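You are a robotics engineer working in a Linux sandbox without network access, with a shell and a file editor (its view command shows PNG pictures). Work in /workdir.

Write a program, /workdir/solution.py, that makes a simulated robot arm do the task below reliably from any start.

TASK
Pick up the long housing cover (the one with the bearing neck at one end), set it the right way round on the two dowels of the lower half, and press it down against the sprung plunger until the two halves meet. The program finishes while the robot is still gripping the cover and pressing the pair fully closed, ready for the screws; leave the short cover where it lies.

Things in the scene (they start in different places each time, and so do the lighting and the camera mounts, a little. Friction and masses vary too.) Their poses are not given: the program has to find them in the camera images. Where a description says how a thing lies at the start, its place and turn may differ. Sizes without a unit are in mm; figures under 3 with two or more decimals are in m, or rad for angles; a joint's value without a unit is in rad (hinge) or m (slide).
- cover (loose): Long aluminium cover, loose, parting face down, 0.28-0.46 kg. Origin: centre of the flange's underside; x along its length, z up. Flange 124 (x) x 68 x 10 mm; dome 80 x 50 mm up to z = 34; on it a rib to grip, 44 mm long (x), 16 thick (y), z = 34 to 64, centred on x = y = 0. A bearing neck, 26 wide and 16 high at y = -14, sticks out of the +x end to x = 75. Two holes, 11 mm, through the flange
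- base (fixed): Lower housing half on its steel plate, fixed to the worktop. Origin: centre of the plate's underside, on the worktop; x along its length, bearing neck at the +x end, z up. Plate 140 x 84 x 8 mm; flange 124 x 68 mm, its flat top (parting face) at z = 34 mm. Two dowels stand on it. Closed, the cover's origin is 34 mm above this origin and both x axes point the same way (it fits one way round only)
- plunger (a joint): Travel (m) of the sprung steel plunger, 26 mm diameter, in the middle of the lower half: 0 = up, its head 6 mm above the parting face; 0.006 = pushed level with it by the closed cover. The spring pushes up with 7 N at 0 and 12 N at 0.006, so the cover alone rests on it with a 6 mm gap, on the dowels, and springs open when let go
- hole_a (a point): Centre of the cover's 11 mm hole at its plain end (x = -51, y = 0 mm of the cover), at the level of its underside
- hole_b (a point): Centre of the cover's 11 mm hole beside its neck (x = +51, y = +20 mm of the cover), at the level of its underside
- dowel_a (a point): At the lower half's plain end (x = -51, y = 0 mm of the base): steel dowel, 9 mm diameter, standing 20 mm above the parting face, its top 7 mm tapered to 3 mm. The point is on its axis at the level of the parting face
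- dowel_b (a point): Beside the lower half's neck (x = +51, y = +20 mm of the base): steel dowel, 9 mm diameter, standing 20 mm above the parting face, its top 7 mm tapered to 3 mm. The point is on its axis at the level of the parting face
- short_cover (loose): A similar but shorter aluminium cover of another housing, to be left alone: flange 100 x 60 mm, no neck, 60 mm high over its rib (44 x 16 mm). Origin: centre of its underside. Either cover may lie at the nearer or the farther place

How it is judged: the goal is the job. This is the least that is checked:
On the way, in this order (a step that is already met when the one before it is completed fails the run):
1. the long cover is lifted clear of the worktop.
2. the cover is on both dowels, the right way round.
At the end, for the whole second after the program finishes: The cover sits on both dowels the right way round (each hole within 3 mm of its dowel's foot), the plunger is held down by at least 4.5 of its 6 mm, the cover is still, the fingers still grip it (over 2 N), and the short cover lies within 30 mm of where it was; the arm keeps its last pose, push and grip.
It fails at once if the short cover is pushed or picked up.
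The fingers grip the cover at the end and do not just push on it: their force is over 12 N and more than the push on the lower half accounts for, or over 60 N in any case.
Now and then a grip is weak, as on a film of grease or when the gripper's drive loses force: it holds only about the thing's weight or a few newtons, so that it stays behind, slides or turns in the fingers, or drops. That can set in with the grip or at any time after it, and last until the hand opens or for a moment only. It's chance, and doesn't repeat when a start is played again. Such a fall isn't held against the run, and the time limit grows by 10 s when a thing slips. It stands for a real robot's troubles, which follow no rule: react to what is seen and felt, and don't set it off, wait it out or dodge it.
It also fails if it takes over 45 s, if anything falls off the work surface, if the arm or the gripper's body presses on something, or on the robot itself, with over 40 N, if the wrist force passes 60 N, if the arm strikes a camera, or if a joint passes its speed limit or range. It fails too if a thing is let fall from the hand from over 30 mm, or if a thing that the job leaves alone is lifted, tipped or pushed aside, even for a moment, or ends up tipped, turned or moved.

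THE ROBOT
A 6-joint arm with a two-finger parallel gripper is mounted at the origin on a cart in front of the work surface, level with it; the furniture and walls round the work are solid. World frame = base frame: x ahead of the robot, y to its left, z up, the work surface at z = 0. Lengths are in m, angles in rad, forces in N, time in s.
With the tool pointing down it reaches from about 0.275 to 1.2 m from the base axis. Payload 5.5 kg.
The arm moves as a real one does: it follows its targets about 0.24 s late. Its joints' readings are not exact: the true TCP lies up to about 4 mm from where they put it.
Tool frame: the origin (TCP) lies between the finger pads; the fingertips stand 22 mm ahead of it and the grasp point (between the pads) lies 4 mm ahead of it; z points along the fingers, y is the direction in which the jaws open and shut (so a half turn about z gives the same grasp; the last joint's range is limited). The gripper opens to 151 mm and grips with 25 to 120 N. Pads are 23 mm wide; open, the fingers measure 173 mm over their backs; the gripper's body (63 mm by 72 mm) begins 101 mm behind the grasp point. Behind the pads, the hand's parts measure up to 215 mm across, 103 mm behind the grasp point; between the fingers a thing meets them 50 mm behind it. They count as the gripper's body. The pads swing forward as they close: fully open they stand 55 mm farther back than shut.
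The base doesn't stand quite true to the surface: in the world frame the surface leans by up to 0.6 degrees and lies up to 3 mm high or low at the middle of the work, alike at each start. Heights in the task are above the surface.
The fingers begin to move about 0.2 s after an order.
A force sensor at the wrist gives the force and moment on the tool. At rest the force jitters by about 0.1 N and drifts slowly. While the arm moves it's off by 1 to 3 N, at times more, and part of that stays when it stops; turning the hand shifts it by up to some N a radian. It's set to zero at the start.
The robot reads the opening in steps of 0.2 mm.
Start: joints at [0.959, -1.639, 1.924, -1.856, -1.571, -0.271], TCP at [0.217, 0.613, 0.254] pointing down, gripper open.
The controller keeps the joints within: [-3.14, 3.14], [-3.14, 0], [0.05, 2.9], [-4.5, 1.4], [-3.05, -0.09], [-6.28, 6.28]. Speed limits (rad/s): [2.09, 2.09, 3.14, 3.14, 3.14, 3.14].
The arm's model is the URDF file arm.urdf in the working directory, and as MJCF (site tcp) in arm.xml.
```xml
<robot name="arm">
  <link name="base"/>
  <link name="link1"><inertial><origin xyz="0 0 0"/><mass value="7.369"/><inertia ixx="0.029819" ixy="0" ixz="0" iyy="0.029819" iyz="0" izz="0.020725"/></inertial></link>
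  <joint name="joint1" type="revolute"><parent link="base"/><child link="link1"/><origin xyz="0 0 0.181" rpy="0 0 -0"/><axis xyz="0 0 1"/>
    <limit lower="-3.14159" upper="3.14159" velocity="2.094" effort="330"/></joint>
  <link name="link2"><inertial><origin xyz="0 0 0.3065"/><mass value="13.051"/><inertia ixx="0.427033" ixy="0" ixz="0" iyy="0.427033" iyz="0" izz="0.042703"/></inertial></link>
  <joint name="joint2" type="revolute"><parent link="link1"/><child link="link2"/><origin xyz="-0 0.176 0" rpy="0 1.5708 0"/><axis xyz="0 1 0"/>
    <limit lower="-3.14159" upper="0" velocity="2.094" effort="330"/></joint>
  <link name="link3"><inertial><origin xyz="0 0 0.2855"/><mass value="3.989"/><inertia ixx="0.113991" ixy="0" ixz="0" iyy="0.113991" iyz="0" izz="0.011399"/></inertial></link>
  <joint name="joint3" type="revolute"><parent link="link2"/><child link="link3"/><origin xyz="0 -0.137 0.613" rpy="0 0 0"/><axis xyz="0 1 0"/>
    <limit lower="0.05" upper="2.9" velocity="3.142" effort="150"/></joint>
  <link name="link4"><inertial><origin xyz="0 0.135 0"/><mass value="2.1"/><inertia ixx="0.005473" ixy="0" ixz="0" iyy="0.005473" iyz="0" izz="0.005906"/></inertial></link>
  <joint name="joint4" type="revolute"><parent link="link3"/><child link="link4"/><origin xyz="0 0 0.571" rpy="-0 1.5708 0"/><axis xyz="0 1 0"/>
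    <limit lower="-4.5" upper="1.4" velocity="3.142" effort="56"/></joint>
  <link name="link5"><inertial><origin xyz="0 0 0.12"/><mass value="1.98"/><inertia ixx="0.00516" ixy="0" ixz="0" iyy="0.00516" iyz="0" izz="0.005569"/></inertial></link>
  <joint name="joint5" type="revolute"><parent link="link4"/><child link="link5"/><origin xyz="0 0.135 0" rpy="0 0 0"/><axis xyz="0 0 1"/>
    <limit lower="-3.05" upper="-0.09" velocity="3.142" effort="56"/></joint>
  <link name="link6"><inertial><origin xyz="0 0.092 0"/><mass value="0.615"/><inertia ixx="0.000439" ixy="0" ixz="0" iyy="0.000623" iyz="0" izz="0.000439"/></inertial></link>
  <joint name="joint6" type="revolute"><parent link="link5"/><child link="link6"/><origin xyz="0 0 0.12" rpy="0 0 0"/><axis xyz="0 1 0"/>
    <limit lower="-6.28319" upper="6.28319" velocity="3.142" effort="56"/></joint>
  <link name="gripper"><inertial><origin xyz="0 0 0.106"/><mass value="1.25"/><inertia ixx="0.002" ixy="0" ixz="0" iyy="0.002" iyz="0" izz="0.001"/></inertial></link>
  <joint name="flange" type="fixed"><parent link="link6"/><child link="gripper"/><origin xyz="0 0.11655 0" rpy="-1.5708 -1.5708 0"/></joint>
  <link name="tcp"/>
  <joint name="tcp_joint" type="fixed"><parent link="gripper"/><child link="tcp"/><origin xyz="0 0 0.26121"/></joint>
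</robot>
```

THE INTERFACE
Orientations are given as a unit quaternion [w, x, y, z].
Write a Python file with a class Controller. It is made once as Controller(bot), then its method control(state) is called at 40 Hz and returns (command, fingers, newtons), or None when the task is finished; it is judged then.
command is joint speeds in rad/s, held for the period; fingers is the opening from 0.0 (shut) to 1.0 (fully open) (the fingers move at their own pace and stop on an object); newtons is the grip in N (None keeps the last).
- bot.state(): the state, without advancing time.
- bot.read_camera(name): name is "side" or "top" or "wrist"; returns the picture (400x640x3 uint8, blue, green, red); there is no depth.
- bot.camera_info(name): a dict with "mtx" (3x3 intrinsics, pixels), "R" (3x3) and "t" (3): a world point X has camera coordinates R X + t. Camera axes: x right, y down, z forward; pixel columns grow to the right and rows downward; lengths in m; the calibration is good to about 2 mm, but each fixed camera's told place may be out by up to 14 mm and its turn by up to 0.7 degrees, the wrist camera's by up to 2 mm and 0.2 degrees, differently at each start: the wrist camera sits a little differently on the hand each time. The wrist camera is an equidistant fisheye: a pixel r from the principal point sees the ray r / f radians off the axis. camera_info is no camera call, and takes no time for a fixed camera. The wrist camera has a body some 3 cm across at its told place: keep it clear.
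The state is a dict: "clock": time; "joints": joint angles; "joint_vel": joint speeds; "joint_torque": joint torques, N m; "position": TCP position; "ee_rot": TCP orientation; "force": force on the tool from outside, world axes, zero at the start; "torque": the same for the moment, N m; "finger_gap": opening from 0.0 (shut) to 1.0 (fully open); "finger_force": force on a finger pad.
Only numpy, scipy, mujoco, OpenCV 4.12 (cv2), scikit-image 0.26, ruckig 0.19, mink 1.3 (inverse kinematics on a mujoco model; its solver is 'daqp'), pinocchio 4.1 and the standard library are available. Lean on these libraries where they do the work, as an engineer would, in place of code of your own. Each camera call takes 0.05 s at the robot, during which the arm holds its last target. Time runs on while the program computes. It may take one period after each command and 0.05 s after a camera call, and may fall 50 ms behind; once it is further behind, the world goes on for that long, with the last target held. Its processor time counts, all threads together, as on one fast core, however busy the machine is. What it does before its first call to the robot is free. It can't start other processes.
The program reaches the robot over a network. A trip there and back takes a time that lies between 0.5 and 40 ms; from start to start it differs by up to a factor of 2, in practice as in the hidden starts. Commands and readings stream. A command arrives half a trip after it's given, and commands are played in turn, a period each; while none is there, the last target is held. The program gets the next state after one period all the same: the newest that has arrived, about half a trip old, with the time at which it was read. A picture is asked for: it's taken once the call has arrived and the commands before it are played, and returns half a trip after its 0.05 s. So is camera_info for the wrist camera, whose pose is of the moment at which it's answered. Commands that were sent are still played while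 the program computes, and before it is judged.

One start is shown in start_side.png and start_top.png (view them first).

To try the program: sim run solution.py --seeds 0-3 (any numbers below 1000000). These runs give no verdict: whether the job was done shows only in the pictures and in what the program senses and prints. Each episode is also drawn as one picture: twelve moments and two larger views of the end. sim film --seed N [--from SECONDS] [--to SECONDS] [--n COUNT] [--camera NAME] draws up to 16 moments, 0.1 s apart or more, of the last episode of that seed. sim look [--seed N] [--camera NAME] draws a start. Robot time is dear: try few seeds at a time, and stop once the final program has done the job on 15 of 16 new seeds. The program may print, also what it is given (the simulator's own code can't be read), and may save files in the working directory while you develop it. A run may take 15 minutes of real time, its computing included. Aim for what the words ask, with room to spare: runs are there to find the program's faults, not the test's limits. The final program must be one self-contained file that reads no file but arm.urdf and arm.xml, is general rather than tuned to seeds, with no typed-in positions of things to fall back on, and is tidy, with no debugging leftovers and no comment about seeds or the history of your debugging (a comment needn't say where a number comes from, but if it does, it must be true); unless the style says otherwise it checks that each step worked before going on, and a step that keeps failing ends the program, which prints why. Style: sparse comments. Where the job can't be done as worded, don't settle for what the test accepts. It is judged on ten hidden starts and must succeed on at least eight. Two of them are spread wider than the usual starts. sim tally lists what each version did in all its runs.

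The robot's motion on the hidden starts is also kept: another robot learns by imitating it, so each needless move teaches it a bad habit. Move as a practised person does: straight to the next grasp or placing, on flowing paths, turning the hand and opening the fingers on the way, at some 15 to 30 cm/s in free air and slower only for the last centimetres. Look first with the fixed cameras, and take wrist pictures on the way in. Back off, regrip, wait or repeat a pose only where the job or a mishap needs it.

View /workdir/start_side.png

View /workdir/start_top.png

```bash
cd /workdir; ls -la; cat arm.xml; sim --help; sim run --help; sim look --help; sim film --help; nproc
```

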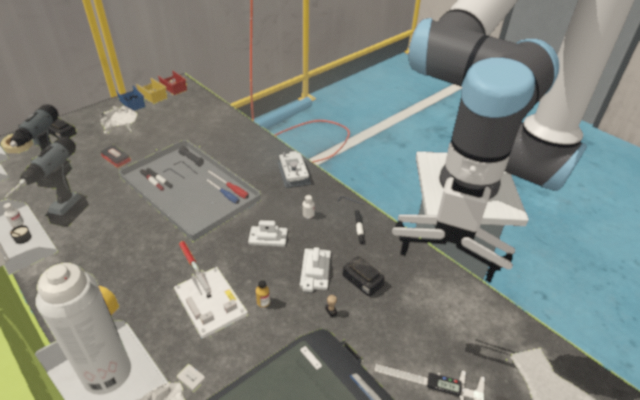

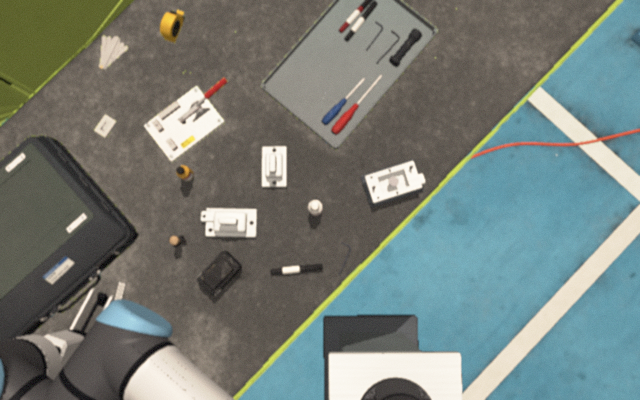

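```text
total 776
drwxr-xr-x  3 agent agent   4096 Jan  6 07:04 .
drwxr-xr-x 23 root  root    4096 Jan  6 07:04 ..
-rw-r--r--  1 agent agent   2863 Jan  1  1970 arm.urdf
-rw-r--r--  1 agent agent   1917 Jan  1  1970 arm.xml
drwxr-xr-x  2 agent agent   4096 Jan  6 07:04 pics
-rw-r--r--  1 agent agent 335486 Jan  1  1970 start_side.png
-rw-r--r--  1 agent agent 435937 Jan  1  1970 start_top.png
<mujoco model="arm">
  <compiler angle="radian" eulerseq="XYZ"/>
  <worldbody>
    <body name="link1" pos="0 0 0.181" euler="0 0 -0">
      <joint name="joint1" axis="0 0 1" range="-3.14159 3.14159" armature="7.42"/>
      <inertial pos="0 0 0" mass="7.369" fullinertia="0.029819 0.029819 0.020725 0 0 0"/>
      <body name="link2" pos="-0 0.176 0" euler="0 1.5708 0">
        <joint name="joint2" axis="0 1 0" range="-3.14159 0" armature="7.43"/>
        <inertial pos="0 0 0.3065" mass="13.051" fullinertia="0.427033 0.427033 0.042703 0 0 0"/>
        <body name="link3" pos="0 -0.137 0.613" euler="0 0 0">
          <joint name="joint3" axis="0 1 0" range="0.05 2.9" armature="2.79"/>
          <inertial pos="0 0 0.2855" mass="3.989" fullinertia="0.113991 0.113991 0.011399 0 0 0"/>
          <body name="link4" pos="0 0 0.571" euler="-0 1.5708 0">
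            <joint name="joint4" axis="0 1 0" range="-4.5 1.4" armature="0.85"/>
            <inertial pos="0 0.135 0" mass="2.1" fullinertia="0.005473 0.005473 0.005906 0 0 0"/>
            <body name="link5" pos="0 0.135 0" euler="0 0 0">
              <joint name="joint5" axis="0 0 1" range="-3.05 -0.09" armature="0.842"/>
              <inertial pos="0 0 0.12" mass="1.98" fullinertia="0.00516 0.00516 0.005569 0 0 0"/>
              <body name="link6" pos="0 0 0.12" euler="0 0 0">
                <joint name="joint6" axis="0 1 0" range="-6.28319 6.28319" armature="0.833"/>
                <inertial pos="0 0.092 0" mass="0.615" fullinertia="0.000439 0.000623 0.000439 0 0 0"/>
                <body name="gripper" pos="0 0.11655 0" euler="-1.5708 -1.5708 0">
                  <inertial pos="0 0 0.106" mass="1.25" diaginertia="0.002 0.002 0.001"/>
                  <site name="tcp" pos="0 0 0.26121"/>
                </body>
              </body>
            </body>
          </body>
        </body>
      </body>
    </body>
  </worldbody>
</mujoco>usage: sim [-h] {run,look,film,tally} ...

positional arguments:
  {run,look,film,tally}

options:
  -h, --help            show this help message and exit
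usage: sim run [-h] [--seeds SEEDS] [--film] program

positional arguments:
  program

options:
  -h, --help     show this help message and exit
  --seeds SEEDS
  --film
usage: sim look [-h] [--seed SEED] [--camera CAMERA]

options:
  -h, --help       show this help message and exit
  --seed SEED
  --camera CAMERA
usage: sim film [-h] [--seed SEED] [--from START] [--to STOP] [--n N]
                [--camera CAMERA]

options:
  -h, --help       show this help message and exit
  --seed SEED
  --from START
  --to STOP
  --n N
  --camera CAMERA
4
```

```bash
cd /workdir; for s in 0 1 2 3 4 5; do sim look --seed $s; done; sim look --seed 0 --camera wrist; ls -la pics; sim tally; python -V
```

```text
picture: /workdir/pics/look_1.png
picture: /workdir/pics/look_2.png
picture: /workdir/pics/look_3.png
picture: /workdir/pics/look_4.png
picture: /workdir/pics/look_5.png
picture: /workdir/pics/look_6.png
picture: /workdir/pics/look_7.png
total 2336
drwxr-xr-x 2 agent agent   4096 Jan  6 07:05 .
drwxr-xr-x 3 agent agent   4096 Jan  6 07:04 ..
-rw-r--r-- 1 agent agent 339366 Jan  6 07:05 look_1.png
-rw-r--r-- 1 agent agent 341679 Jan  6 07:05 look_2.png
-rw-r--r-- 1 agent agent 341543 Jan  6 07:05 look_3.png
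-rw-r--r-- 1 agent agent 344461 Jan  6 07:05 look_4.png
-rw-r--r-- 1 agent agent 339741 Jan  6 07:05 look_5.png
-rw-r--r-- 1 agent agent 353046 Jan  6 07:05 look_6.png
-rw-r--r-- 1 agent agent 310445 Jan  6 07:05 look_7.png
no runs yet
Python 3.13.15
```

```bash
cd /workdir; for s in 0 1 2 3 4 5; do sim look --seed $s --camera top; done; python -c "
import cv2,numpy as np
for n,r in (('side',range(1,7)),('top',range(8,14))):
    im=[cv2.imread(f'pics/look_{i}.png') for i in r]
    cv2.imwrite(f'/tmp/{n}.png',np.vstack([np.hstack(im[i:i+2]) for i in (0,2,4)]))
"
```

View /tmp/side.png

View /tmp/top.png

View /workdir/pics/look_7.png

```text
picture: /workdir/pics/look_8.png
picture: /workdir/pics/look_9.png
picture: /workdir/pics/look_10.png
picture: /workdir/pics/look_11.png
picture: /workdir/pics/look_12.png
picture: /workdir/pics/look_13.png
```

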